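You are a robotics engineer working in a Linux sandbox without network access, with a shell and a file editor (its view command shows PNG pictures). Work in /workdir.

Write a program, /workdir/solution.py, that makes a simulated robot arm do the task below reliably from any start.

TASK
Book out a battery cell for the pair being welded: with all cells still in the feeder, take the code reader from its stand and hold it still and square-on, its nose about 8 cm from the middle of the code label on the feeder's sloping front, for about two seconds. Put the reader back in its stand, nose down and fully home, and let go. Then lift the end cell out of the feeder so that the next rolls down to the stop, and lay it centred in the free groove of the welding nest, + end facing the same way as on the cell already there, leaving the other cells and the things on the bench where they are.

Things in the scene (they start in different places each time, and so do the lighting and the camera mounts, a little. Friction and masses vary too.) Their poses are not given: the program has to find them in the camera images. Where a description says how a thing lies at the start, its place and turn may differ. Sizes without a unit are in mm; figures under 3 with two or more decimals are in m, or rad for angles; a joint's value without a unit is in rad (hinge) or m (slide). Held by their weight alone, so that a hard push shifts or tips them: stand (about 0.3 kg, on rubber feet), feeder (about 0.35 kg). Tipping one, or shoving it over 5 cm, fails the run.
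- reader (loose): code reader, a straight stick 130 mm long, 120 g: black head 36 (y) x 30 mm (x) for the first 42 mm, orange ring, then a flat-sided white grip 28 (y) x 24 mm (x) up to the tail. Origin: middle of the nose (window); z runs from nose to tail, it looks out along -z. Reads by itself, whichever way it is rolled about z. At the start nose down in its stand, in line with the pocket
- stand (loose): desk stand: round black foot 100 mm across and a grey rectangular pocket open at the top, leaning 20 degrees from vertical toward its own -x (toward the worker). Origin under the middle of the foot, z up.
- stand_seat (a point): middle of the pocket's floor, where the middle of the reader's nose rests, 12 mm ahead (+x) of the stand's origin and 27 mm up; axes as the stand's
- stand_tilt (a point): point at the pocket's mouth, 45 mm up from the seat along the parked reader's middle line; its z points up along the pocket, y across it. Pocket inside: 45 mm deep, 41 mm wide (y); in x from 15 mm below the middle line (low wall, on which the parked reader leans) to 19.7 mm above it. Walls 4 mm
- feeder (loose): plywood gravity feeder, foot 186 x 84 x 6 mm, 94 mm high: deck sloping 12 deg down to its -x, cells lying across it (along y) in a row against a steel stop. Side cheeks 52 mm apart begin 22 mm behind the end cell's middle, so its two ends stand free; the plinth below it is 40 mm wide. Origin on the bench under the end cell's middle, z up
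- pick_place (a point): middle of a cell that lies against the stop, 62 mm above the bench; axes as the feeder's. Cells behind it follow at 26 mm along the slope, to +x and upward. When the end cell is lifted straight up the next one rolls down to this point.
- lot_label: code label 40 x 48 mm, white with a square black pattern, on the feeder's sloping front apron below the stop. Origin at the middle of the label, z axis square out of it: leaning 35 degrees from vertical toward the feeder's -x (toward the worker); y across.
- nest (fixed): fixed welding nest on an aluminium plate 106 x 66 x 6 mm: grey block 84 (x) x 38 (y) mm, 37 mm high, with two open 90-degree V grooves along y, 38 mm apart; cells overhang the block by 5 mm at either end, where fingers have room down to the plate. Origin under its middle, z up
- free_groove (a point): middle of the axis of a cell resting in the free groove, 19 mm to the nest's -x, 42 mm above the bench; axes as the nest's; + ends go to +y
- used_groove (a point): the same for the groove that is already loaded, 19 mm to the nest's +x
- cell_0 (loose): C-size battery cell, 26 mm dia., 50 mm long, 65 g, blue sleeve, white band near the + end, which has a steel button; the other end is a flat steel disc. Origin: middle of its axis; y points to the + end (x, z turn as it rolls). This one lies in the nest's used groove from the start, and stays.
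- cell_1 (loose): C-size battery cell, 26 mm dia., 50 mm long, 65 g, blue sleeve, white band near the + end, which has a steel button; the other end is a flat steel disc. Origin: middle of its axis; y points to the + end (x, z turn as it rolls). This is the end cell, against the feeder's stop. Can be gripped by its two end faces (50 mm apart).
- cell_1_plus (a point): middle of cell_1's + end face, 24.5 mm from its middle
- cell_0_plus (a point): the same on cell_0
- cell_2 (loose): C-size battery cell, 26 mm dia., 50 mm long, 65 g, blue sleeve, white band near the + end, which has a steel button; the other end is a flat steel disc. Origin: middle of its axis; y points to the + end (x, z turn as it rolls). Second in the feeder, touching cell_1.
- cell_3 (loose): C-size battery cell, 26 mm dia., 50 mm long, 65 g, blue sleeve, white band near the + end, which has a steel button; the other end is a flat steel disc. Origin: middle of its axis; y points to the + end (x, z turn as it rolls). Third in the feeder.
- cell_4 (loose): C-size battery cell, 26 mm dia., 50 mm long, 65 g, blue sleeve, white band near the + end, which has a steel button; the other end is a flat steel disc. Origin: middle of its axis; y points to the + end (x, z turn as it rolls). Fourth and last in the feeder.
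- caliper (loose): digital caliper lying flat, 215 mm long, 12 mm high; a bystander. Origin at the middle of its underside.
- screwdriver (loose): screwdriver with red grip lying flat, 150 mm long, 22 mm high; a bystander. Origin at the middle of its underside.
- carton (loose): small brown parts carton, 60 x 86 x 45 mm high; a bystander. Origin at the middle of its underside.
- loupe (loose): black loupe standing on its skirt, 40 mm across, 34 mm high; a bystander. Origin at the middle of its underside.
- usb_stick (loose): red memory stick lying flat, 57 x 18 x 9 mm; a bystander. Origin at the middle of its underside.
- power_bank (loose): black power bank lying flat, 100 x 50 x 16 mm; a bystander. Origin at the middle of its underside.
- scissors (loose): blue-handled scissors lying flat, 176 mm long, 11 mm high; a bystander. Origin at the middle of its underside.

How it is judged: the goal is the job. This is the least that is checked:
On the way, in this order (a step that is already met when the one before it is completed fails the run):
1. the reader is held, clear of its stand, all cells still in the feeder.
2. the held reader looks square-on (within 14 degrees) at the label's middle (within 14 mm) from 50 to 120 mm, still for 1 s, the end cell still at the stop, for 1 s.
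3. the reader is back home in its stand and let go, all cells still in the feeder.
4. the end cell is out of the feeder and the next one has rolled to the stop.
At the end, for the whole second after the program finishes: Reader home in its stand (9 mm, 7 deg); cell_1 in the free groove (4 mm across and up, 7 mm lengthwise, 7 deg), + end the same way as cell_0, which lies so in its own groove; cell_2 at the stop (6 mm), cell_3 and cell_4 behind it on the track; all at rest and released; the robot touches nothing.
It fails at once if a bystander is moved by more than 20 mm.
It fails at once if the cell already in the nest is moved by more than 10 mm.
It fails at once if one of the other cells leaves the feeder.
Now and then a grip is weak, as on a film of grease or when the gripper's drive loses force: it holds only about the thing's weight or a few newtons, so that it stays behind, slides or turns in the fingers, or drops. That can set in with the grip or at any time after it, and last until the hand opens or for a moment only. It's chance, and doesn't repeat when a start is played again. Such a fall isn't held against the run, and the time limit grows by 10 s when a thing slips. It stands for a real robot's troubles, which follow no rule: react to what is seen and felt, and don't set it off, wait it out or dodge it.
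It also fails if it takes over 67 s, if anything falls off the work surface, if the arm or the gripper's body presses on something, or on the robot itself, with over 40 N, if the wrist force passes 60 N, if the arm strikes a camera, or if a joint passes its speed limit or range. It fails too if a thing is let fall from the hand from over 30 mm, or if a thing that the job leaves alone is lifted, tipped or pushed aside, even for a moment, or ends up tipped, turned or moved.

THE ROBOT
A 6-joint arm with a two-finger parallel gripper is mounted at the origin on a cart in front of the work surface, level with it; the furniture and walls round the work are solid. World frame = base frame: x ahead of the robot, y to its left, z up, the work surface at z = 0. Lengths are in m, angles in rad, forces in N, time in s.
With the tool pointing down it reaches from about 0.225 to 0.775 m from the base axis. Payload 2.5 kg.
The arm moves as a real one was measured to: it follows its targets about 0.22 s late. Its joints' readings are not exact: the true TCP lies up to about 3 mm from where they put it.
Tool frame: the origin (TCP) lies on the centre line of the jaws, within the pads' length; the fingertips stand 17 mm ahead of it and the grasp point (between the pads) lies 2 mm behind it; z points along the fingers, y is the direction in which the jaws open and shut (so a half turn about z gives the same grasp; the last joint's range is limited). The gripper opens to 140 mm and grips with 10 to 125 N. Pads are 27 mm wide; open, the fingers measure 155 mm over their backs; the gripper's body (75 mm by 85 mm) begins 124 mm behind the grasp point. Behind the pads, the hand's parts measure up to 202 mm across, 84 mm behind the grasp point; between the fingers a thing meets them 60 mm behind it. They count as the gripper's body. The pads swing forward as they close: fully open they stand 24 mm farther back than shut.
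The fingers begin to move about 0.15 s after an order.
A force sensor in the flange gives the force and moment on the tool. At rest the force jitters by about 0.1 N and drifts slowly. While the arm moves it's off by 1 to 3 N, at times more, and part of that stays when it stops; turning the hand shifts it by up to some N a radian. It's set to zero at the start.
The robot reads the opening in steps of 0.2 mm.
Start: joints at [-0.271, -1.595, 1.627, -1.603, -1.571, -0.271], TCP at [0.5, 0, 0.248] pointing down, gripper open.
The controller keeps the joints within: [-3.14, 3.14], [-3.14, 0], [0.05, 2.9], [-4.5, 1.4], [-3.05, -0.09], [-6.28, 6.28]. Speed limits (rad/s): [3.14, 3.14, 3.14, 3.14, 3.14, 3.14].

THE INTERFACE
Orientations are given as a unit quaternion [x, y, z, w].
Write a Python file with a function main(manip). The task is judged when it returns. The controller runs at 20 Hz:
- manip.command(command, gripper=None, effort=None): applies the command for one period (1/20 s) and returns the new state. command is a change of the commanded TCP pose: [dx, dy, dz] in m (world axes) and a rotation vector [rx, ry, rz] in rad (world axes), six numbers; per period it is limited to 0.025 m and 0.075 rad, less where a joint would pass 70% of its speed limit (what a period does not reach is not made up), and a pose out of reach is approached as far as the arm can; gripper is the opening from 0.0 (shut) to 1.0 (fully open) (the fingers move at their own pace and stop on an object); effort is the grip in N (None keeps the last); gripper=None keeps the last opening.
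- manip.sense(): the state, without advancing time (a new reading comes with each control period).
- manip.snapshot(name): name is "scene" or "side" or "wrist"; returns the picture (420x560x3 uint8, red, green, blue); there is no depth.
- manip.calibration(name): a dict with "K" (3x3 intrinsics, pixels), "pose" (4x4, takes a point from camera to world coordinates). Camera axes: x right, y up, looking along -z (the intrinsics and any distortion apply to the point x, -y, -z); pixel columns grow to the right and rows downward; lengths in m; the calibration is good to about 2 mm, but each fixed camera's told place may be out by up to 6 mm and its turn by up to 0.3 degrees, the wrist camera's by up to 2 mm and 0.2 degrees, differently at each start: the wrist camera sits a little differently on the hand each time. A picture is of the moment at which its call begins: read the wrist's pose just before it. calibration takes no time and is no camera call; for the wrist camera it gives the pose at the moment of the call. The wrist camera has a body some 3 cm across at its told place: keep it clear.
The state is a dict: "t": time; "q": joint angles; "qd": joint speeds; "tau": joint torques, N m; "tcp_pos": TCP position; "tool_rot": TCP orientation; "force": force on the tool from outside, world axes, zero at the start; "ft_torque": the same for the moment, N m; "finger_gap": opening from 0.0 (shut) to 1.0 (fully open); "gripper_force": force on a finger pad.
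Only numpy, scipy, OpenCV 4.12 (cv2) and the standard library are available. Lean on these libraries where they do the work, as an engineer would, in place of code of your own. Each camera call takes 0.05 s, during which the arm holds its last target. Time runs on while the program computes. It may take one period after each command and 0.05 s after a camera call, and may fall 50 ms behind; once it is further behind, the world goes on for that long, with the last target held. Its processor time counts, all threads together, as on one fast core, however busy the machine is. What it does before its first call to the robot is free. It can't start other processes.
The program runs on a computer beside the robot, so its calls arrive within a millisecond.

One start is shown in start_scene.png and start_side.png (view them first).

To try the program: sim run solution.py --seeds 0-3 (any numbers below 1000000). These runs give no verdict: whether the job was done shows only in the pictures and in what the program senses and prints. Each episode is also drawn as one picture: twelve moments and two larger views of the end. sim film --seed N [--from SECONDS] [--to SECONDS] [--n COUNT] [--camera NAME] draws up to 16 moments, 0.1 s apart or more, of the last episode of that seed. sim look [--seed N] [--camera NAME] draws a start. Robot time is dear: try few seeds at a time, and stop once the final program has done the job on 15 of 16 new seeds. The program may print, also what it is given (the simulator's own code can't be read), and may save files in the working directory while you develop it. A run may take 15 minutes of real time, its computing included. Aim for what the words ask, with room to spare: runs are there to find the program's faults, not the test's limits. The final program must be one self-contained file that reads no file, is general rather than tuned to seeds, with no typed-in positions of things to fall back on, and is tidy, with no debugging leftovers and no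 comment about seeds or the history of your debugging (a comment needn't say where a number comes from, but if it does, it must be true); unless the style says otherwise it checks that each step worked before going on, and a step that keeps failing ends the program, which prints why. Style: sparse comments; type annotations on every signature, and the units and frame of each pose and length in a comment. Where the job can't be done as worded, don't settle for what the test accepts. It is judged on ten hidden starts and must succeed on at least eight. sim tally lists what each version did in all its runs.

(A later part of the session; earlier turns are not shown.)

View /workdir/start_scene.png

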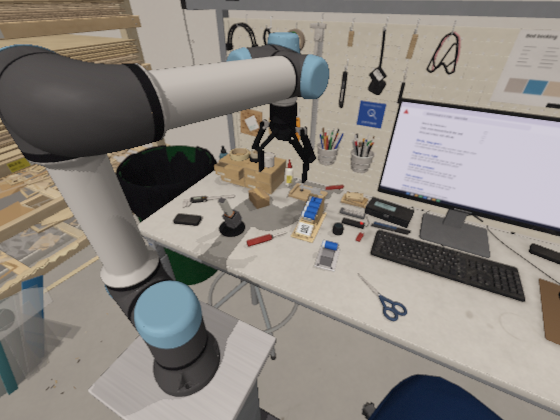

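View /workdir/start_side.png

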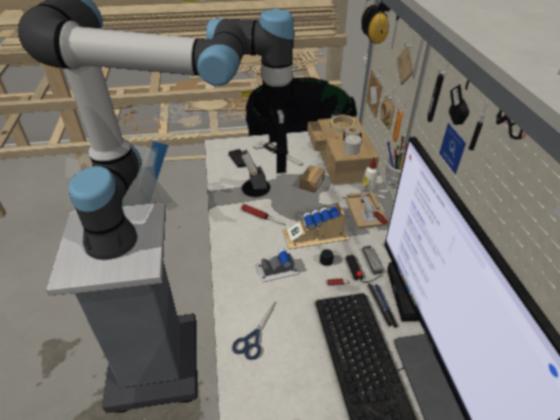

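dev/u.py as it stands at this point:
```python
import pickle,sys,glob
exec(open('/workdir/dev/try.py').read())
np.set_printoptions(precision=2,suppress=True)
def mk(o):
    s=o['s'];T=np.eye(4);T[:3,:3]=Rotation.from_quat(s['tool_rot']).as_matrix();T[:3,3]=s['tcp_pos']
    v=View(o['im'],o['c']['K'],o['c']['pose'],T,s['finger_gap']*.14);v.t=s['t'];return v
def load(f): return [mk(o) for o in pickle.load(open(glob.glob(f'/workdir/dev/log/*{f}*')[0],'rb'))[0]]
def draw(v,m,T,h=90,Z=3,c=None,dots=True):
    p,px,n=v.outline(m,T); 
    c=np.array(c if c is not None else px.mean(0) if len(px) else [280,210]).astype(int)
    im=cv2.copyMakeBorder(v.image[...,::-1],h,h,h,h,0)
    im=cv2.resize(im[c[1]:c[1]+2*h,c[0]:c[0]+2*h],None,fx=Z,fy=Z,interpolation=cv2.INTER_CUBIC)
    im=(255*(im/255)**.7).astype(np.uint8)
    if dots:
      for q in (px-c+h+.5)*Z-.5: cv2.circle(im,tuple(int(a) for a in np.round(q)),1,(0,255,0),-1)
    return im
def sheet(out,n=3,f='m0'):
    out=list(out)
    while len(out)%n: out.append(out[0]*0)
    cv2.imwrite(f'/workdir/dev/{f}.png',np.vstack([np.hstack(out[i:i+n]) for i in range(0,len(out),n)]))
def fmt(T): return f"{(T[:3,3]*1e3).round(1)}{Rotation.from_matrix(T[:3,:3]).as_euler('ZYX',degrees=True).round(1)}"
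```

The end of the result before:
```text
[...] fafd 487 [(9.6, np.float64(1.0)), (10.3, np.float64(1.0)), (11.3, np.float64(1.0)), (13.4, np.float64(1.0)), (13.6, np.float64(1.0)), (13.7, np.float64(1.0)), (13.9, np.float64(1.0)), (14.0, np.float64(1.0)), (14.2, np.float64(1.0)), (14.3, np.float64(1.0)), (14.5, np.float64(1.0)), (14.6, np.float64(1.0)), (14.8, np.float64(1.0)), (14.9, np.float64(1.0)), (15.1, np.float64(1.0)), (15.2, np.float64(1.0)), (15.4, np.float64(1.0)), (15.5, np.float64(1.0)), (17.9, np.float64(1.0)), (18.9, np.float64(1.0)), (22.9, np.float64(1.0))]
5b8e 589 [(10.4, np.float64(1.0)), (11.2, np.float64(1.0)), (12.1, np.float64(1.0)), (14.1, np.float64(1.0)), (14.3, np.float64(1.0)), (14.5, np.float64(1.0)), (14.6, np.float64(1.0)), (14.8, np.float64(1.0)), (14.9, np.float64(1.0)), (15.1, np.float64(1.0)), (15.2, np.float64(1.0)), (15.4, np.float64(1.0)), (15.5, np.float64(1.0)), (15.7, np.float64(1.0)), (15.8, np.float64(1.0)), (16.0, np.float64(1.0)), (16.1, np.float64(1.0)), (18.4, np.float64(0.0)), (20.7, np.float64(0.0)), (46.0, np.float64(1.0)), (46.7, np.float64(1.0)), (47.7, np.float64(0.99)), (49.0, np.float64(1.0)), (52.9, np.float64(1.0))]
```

```bash
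cd /workdir; cat > dev/t13.py <<'E'
from u import *
import u,os
u.show=lambda *a,**k:None
hc=pose(.005,0,.005,0,0,np.pi);seen=set()
for l in sorted(glob.glob('dev/log/*.pkl'),key=os.path.getmtime)[::-1][:60]:
    try: V=load(os.path.basename(l))
    except Exception: continue
    c=[v for v in V if abs(v.gap-.048)<.002]
    if len(c)<3: continue
    v=c[0]
    key=tuple((v.tool[:2,3]*100).round())
    if key in seen: continue
    seen.add(key)
    f=max([refine([v],CELL,v.tool@pose(y=dy)@hc,.002*np.array([1,1,.5,3,3,3]),(4,3,2,2,2)) for dy in np.arange(-3,4)*.0015],key=lambda f:f[1])
    H=inv(v.tool)@f[0];out=[]
    for w in c[1:4]:
        g,m=refit_held(w,CELL,H)
        d=np.linalg.norm(w.project(apply(g,CELL.corners))-w.project(apply(w.tool@H,CELL.corners)),axis=1).mean()
        fr=np.array([.01,.001,.01,.003,.003,.003])
        alt=refine([w],CELL,f[0],fr,(5,4,3,2,2))
        da=np.linalg.norm(w.project(apply(alt[0],CELL.corners))-w.project(apply(w.tool@H,CELL.corners)),axis=1).mean()
        out.append(f"| dz {1e3*(w.tool[2,3]-v.tool[2,3]):.0f} m {m:.2f} px {d:.1f}"+(f" alt {alt[1]:.2f} {da:.1f}px" if w is c[1] else ''))
    print(l[-8:-4],*out)
E
python3 dev/t13.py
```

```text
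fafd | dz 8 m 0.55 px 0.9 alt 0.55 0.8px | dz 48 m 0.64 px 0.4 | dz 6 m 0.65 px 0.5
50f9 | dz 8 m 0.57 px 1.0 alt 0.57 0.9px | dz 48 m 0.61 px 0.5 | dz 6 m 0.62 px 0.4
d0df | dz 8 m 0.59 px 1.3 alt 0.59 1.3px | dz 30 m 0.69 px 7.3 | dz 9 m 0.60 px 7.8
ecfd | dz 8 m 0.62 px 0.5 alt 0.61 0.4px | dz 48 m 0.63 px 0.3 | dz 6 m 0.67 px 0.2
5b8e | dz 8 m 0.59 px 1.2 alt 0.60 1.3px | dz 48 m 0.69 px 0.9 | dz 6 m 0.69 px 0.6
0ceb | dz 8 m 0.62 px 1.0 alt 0.61 0.9px | dz 48 m 0.63 px 0.6 | dz 6 m 0.67 px 0.5
c1fe | dz 8 m 0.64 px 1.0 alt 0.63 1.1px | dz 48 m 0.68 px 0.4 | dz 6 m 0.70 px 0.3
96ef | dz 8 m 0.57 px 1.3 alt 0.58 1.2px | dz 48 m 0.57 px 1.0 | dz 6 m 0.61 px 0.2
e53a | dz 8 m 0.64 px 1.5 alt 0.63 1.4px | dz 48 m 0.61 px 0.7 | dz 6 m 0.68 px 0.5
c98e | dz 8 m 0.60 px 2.6 alt 0.59 2.5px | dz 49 m 0.66 px 2.3 | dz 3 m 0.67 px 2.1
edb9 | dz 8 m 0.64 px 2.0 alt 0.64 2.0px | dz 49 m 0.65 px 1.7 | dz 4 m 0.65 px 1.5
b0d0 | dz 8 m 0.55 px 0.9 alt 0.56 0.9px | dz 49 m 0.63 px 0.4 | dz 4 m 0.61 px 0.3
a034 | dz 8 m 0.60 px 0.7 alt 0.59 0.6px | dz 49 m 0.56 px 0.4 | dz 4 m 0.68 px 0.3
```

```bash
cd /workdir; md5sum solution.py; sim run solution.py --seeds 110-115 | grep -v 'drawn\|printed:'
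```

```text
fa63f94f14bc62312466685da882f589  solution.py
seed 110: ran (40.76 s, 0.91 s of it while the program computed)
  peaks (forces smoothed over 0.04 s; joint_speed as a share of its limit): {'wrist_N': 19.81, 'joint_speed': 0.43}
    Done: label read, reader home, cell in the nest, next cell at the stop.
seed 111: ran (41.42 s, 1.22 s of it while the program computed)
  peaks (forces smoothed over 0.04 s; joint_speed as a share of its limit): {'wrist_N': 11.85, 'joint_speed': 0.35}
    Done: label read, reader home, cell in the nest, next cell at the stop.
seed 112: ran (52.73 s, 0.98 s of it while the program computed)
  peaks (forces smoothed over 0.04 s; joint_speed as a share of its limit): {'wrist_N': 18.14, 'joint_speed': 0.52}
    The thing moved in the fingers by 11.6 s.
    Done: label read, reader home, cell in the nest, next cell at the stop.
seed 113: ran (39.72 s, 0.92 s of it while the program computed)
  peaks (forces smoothed over 0.04 s; joint_speed as a share of its limit): {'wrist_N': 16.81, 'joint_speed': 0.35}
    Done: label read, reader home, cell in the nest, next cell at the stop.
seed 114: ran (41.73 s, 0.78 s of it while the program computed)
  peaks (forces smoothed over 0.04 s; joint_speed as a share of its limit): {'wrist_N': 11.9, 'joint_speed': 0.35}
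    Done: label read, reader home, cell in the nest, next cell at the stop.
seed 115: ran (40.55 s, 0.55 s of it while the program computed)
  peaks (forces smoothed over 0.04 s; joint_speed as a share of its limit): {'wrist_N': 19.53, 'joint_speed': 0.43}
    Done: label read, reader home, cell in the nest, next cell at the stop.
6 run
```

```bash
cd /workdir; sim run solution.py --seeds 116-120 | grep -v 'drawn\|printed:'; sim film --seed 112 --from 9 --to 32 --n 16 --camera side
```

```text
seed 116: ran (47.81 s, 1.11 s of it while the program computed)
  peaks (forces smoothed over 0.04 s; joint_speed as a share of its limit): {'wrist_N': 11.56, 'joint_speed': 0.46}
    Setback at 10.7 s: poor grip: 4 N on 28 mm, where 28 mm were expected
    Done: label read, reader home, cell in the nest, next cell at the stop.
seed 117: ran (41.83 s, 0.98 s of it while the program computed)
  peaks (forces smoothed over 0.04 s; joint_speed as a share of its limit): {'wrist_N': 15.46, 'joint_speed': 0.35}
    Done: label read, reader home, cell in the nest, next cell at the stop.
seed 118: ran (47.39 s, 1.04 s of it while the program computed)
  peaks (forces smoothed over 0.04 s; joint_speed as a share of its limit): {'wrist_N': 12.93, 'joint_speed': 0.45}
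    Setback at 31.3 s: poor grip: 2 N on 49 mm, where 48 mm were expected
    Done: label read, reader home, cell in the nest, next cell at the stop.
seed 119: ran (39.85 s, 1.0 s of it while the program computed)
  peaks (forces smoothed over 0.04 s; joint_speed as a share of its limit): {'wrist_N': 12.06, 'joint_speed': 0.5}
    Done: label read, reader home, cell in the nest, next cell at the stop.
seed 120: ran (42.75 s, 0.7 s of it while the program computed)
  peaks (forces smoothed over 0.04 s; joint_speed as a share of its limit): {'wrist_N': 15.67, 'joint_speed': 0.35}
    Done: label read, reader home, cell in the nest, next cell at the stop.
5 run
picture: /workdir/pics/part_1_112.png
```

View /workdir/pics/part_1_112.png

```bash
cd /workdir; sim run solution.py --seeds 121-125 | grep -v 'drawn\|printed:'
```

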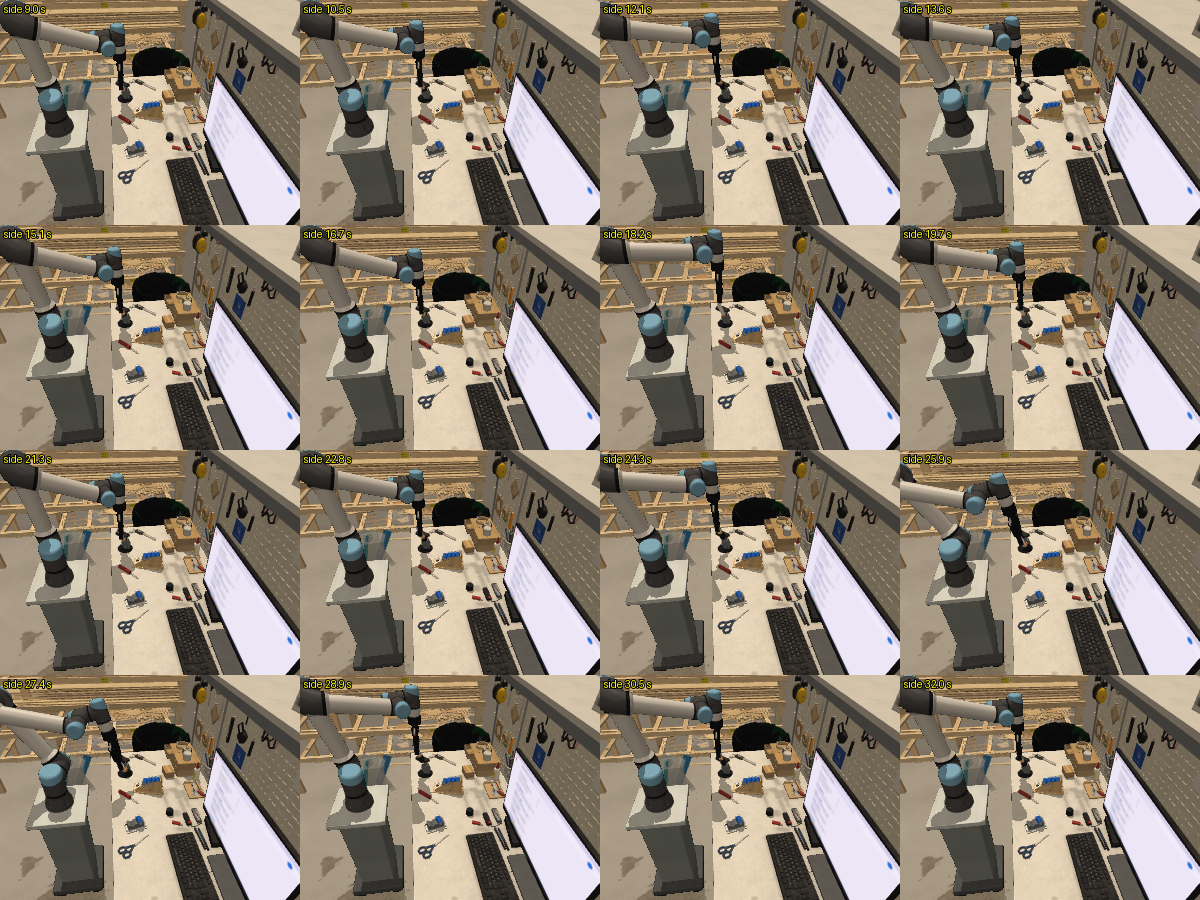

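```text
seed 121: ran (41.69 s, 0.94 s of it while the program computed)
  peaks (forces smoothed over 0.04 s; joint_speed as a share of its limit): {'wrist_N': 15.41, 'joint_speed': 0.35}
    The thing moved in the fingers by 13.6 s.
    Done: label read, reader home, cell in the nest, next cell at the stop.
seed 122: ran (45.14 s, 1.44 s of it while the program computed)
  peaks (forces smoothed over 0.04 s; joint_speed as a share of its limit): {'wrist_N': 21.19, 'joint_speed': 0.38}
    The reader missed the pocket at 21.1 s.
    Done: label read, reader home, cell in the nest, next cell at the stop.
seed 123: ran (39.88 s, 1.07 s of it while the program computed)
  peaks (forces smoothed over 0.04 s; joint_speed as a share of its limit): {'wrist_N': 20.04, 'joint_speed': 0.35}
    Done: label read, reader home, cell in the nest, next cell at the stop.
seed 124: ran (42.07 s, 1.17 s of it while the program computed)
  peaks (forces smoothed over 0.04 s; joint_speed as a share of its limit): {'wrist_N': 15.66, 'joint_speed': 0.37}
    Done: label read, reader home, cell in the nest, next cell at the stop.
seed 125: ran (41.28 s, 0.68 s of it while the program computed)
  peaks (forces smoothed over 0.04 s; joint_speed as a share of its limit): {'wrist_N': 16.68, 'joint_speed': 0.43}
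    Done: label read, reader home, cell in the nest, next cell at the stop.
5 run
```

```bash
cd /workdir; python3 - <<'E'
import cv2,glob,os,numpy as np
for k,seeds in enumerate((range(110,118),range(118,126))):
    out=[]
    for s in seeds:
        f=max(glob.glob(f'pics/film_*_{s}.png'),key=os.path.getmtime);im=cv2.imread(f)
        w=cv2.resize(im[675:,:600],(480,360));sd=cv2.resize(im[810:1060,790:1040],(360,360),interpolation=cv2.INTER_CUBIC)
        t=np.hstack([w,sd]);cv2.putText(t,str(s),(5,350),0,1,(0,255,0),2);out.append(t)
    cv2.imwrite(f'dev/m{k}.png',np.vstack([np.hstack(out[i:i+2]) for i in range(0,8,2)]))
E
sim film --seed 122 --from 17.5 --to 27 --n 12 --camera wrist; sim tally; md5sum solution.py
```

View /workdir/dev/m0.png

View /workdir/dev/m1.png

```text
picture: /workdir/pics/part_2_122.png
versions 1-19: 32 runs
version 20, dev/inj_A.py: 1 runs, on seeds 20; peak wrist force 15 N, highest fall 25 mm, largest shift of a thing to be left alone 0 mm
version 21, dev/inj_L.py: 1 runs, on seeds 18; peak wrist force 13 N, highest fall 0 mm, largest shift of a thing to be left alone 0 mm
version 22, dev/inj_M.py: 1 runs, on seeds 23; peak wrist force 15 N, highest fall 36 mm, largest shift of a thing to be left alone 0 mm
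version 23, dev/inj_A.py: 1 runs, on seeds 20; peak wrist force 15 N, highest fall 65 mm, largest shift of a thing to be left alone 0 mm
version 24, dev/inj_E.py: 1 runs, on seeds 21; peak wrist force 14 N, highest fall 3 mm, largest shift of a thing to be left alone 0 mm
version 25, dev/inj_E.py: 1 runs, on seeds 21; peak wrist force 50 N, highest fall 18 mm, largest shift of a thing to be left alone 152 mm
version 26, dev/inj_E.py: 1 runs, on seeds 17; peak wrist force 13 N, highest fall 3 mm, largest shift of a thing to be left alone 0 mm
version 27, solution.py: 4 runs, on seeds 100-103; peak wrist force 21 N, highest fall 0 mm, largest shift of a thing to be left alone 0 mm
version 28, dev/try.py: 1 runs, on seeds 103; peak wrist force 21 N, highest fall 0 mm, largest shift of a thing to be left alone 0 mm
version 29, dev/try.py: 2 runs, on seeds 103,106; peak wrist force 15 N, highest fall 0 mm, largest shift of a thing to be left alone 0 mm
version 30, solution.py: 6 runs, on seeds 104-109; peak wrist force 18 N, highest fall 0 mm, largest shift of a thing to be left alone 0 mm
version 31, solution.py as it stands: 16 runs, on seeds 110-125; peak wrist force 21 N, highest fall 0 mm, largest shift of a thing to be left alone 0 mm
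fa63f94f14bc62312466685da882f589  solution.py
```

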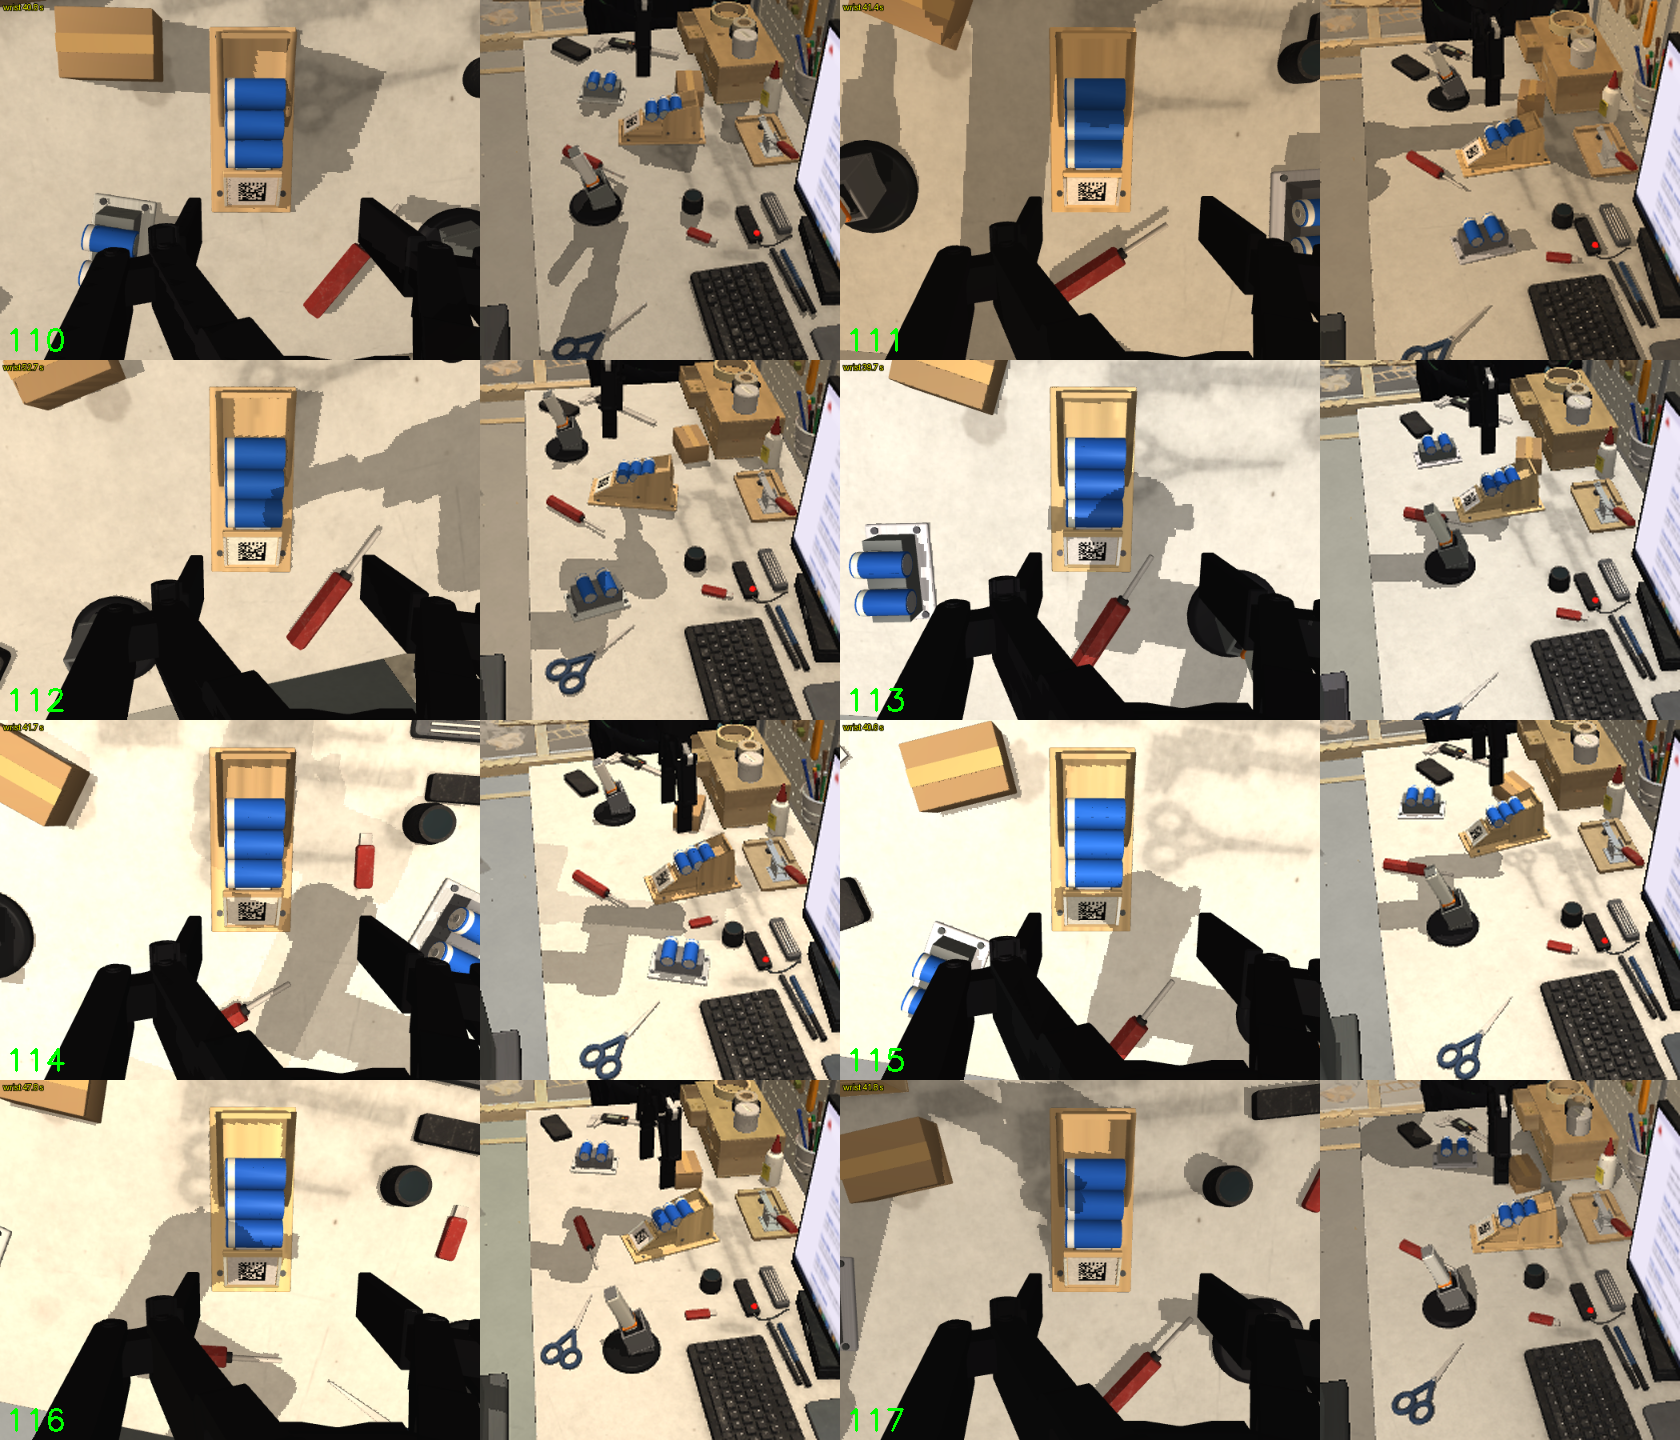

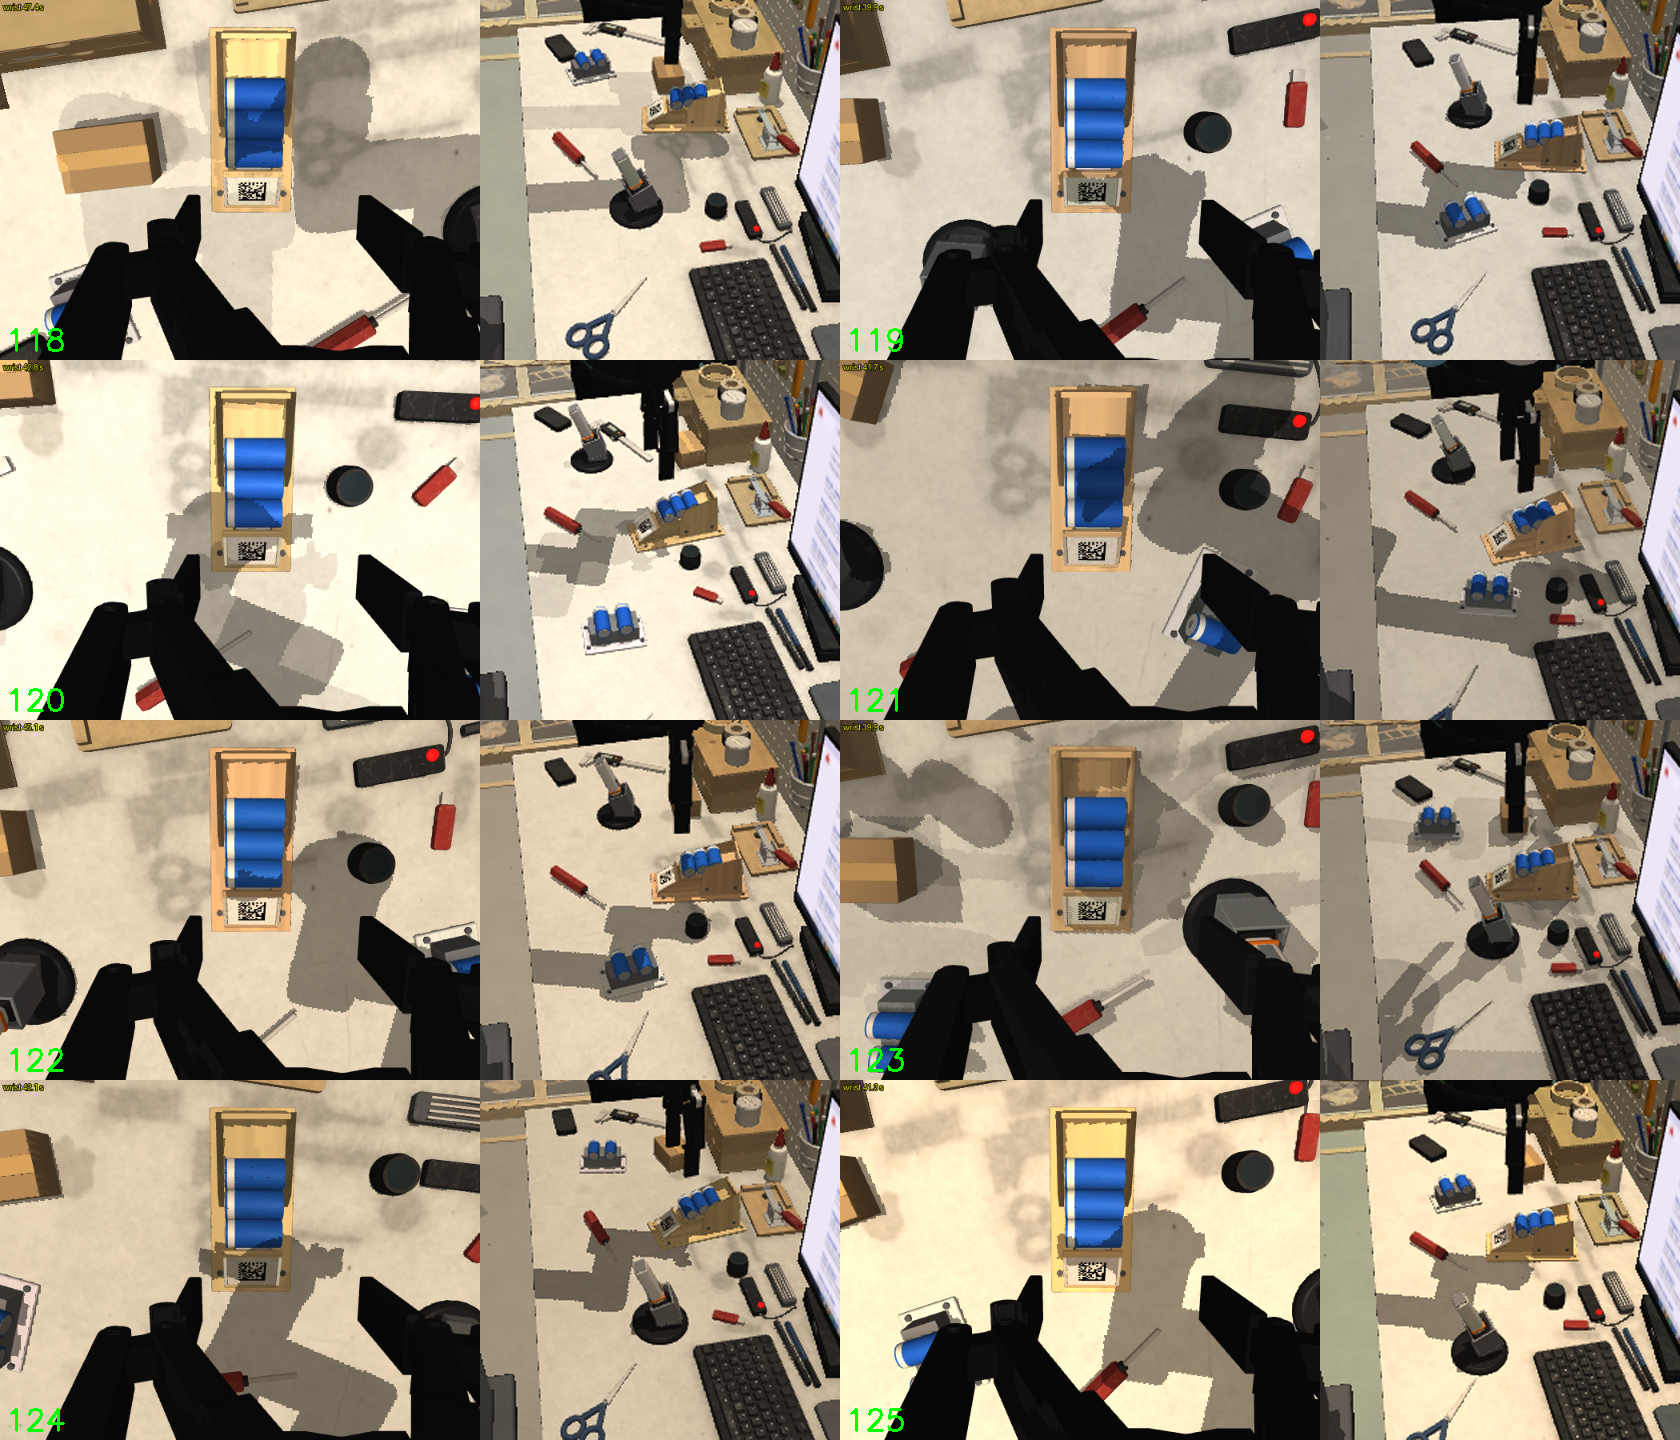

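```bash
cd /workdir; python3 - <<'E'
exec(open('dev/u.py').read())
V=load('73af')
S=[v for v in V if v.tool[2,3]>.4]
print([round(v.t,1) for v in S])
sheet([v.image[...,::-1] for v in (S[0],S[1],S[-1])],3)
E
sim tally --help 2>&1 | head -20
```

View /workdir/dev/m0.png

View /workdir/pics/part_2_122.png

```text
[1.2, 34.7, 44.8, 54.9, 65.1]
usage: sim tally [-h] [program]

positional arguments:
  program

options:
  -h, --help  show this help message and exit
```

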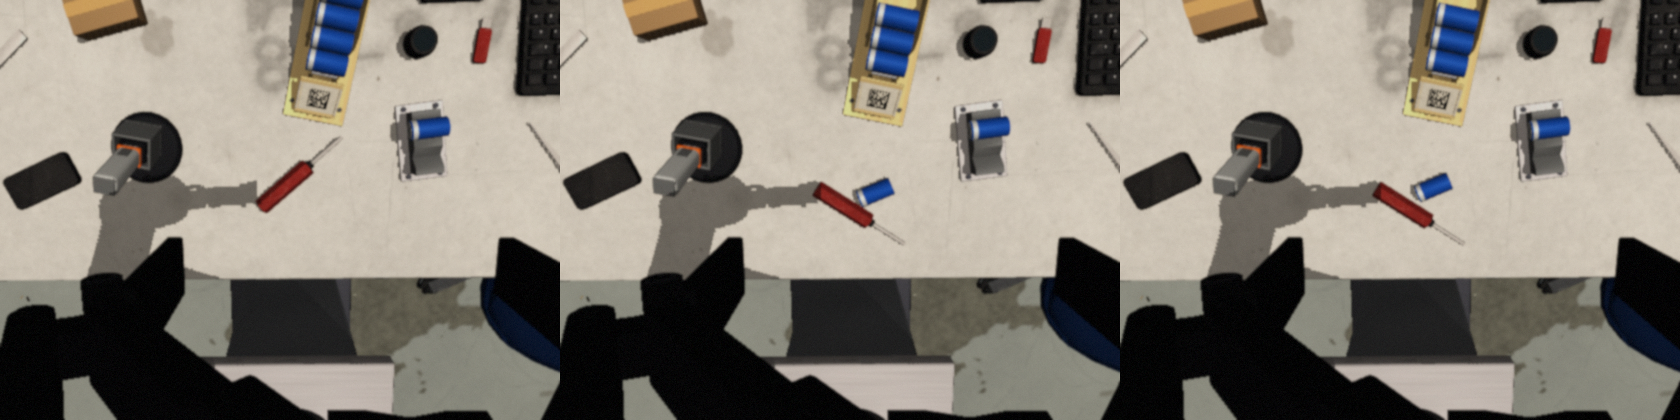

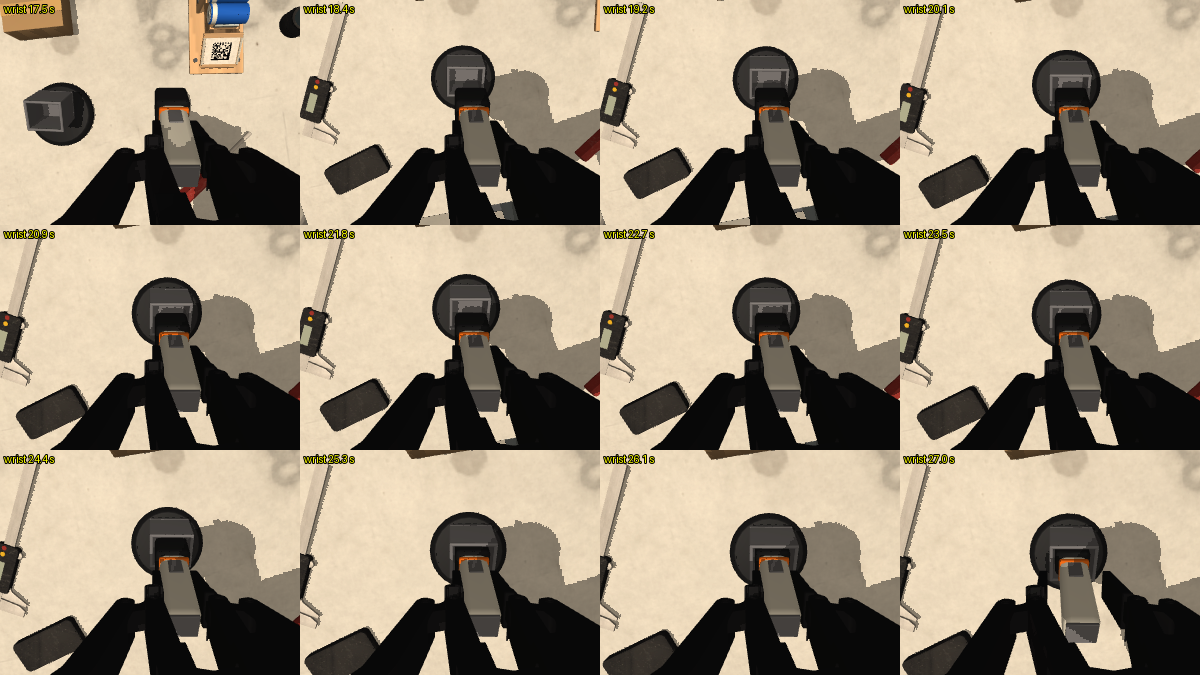

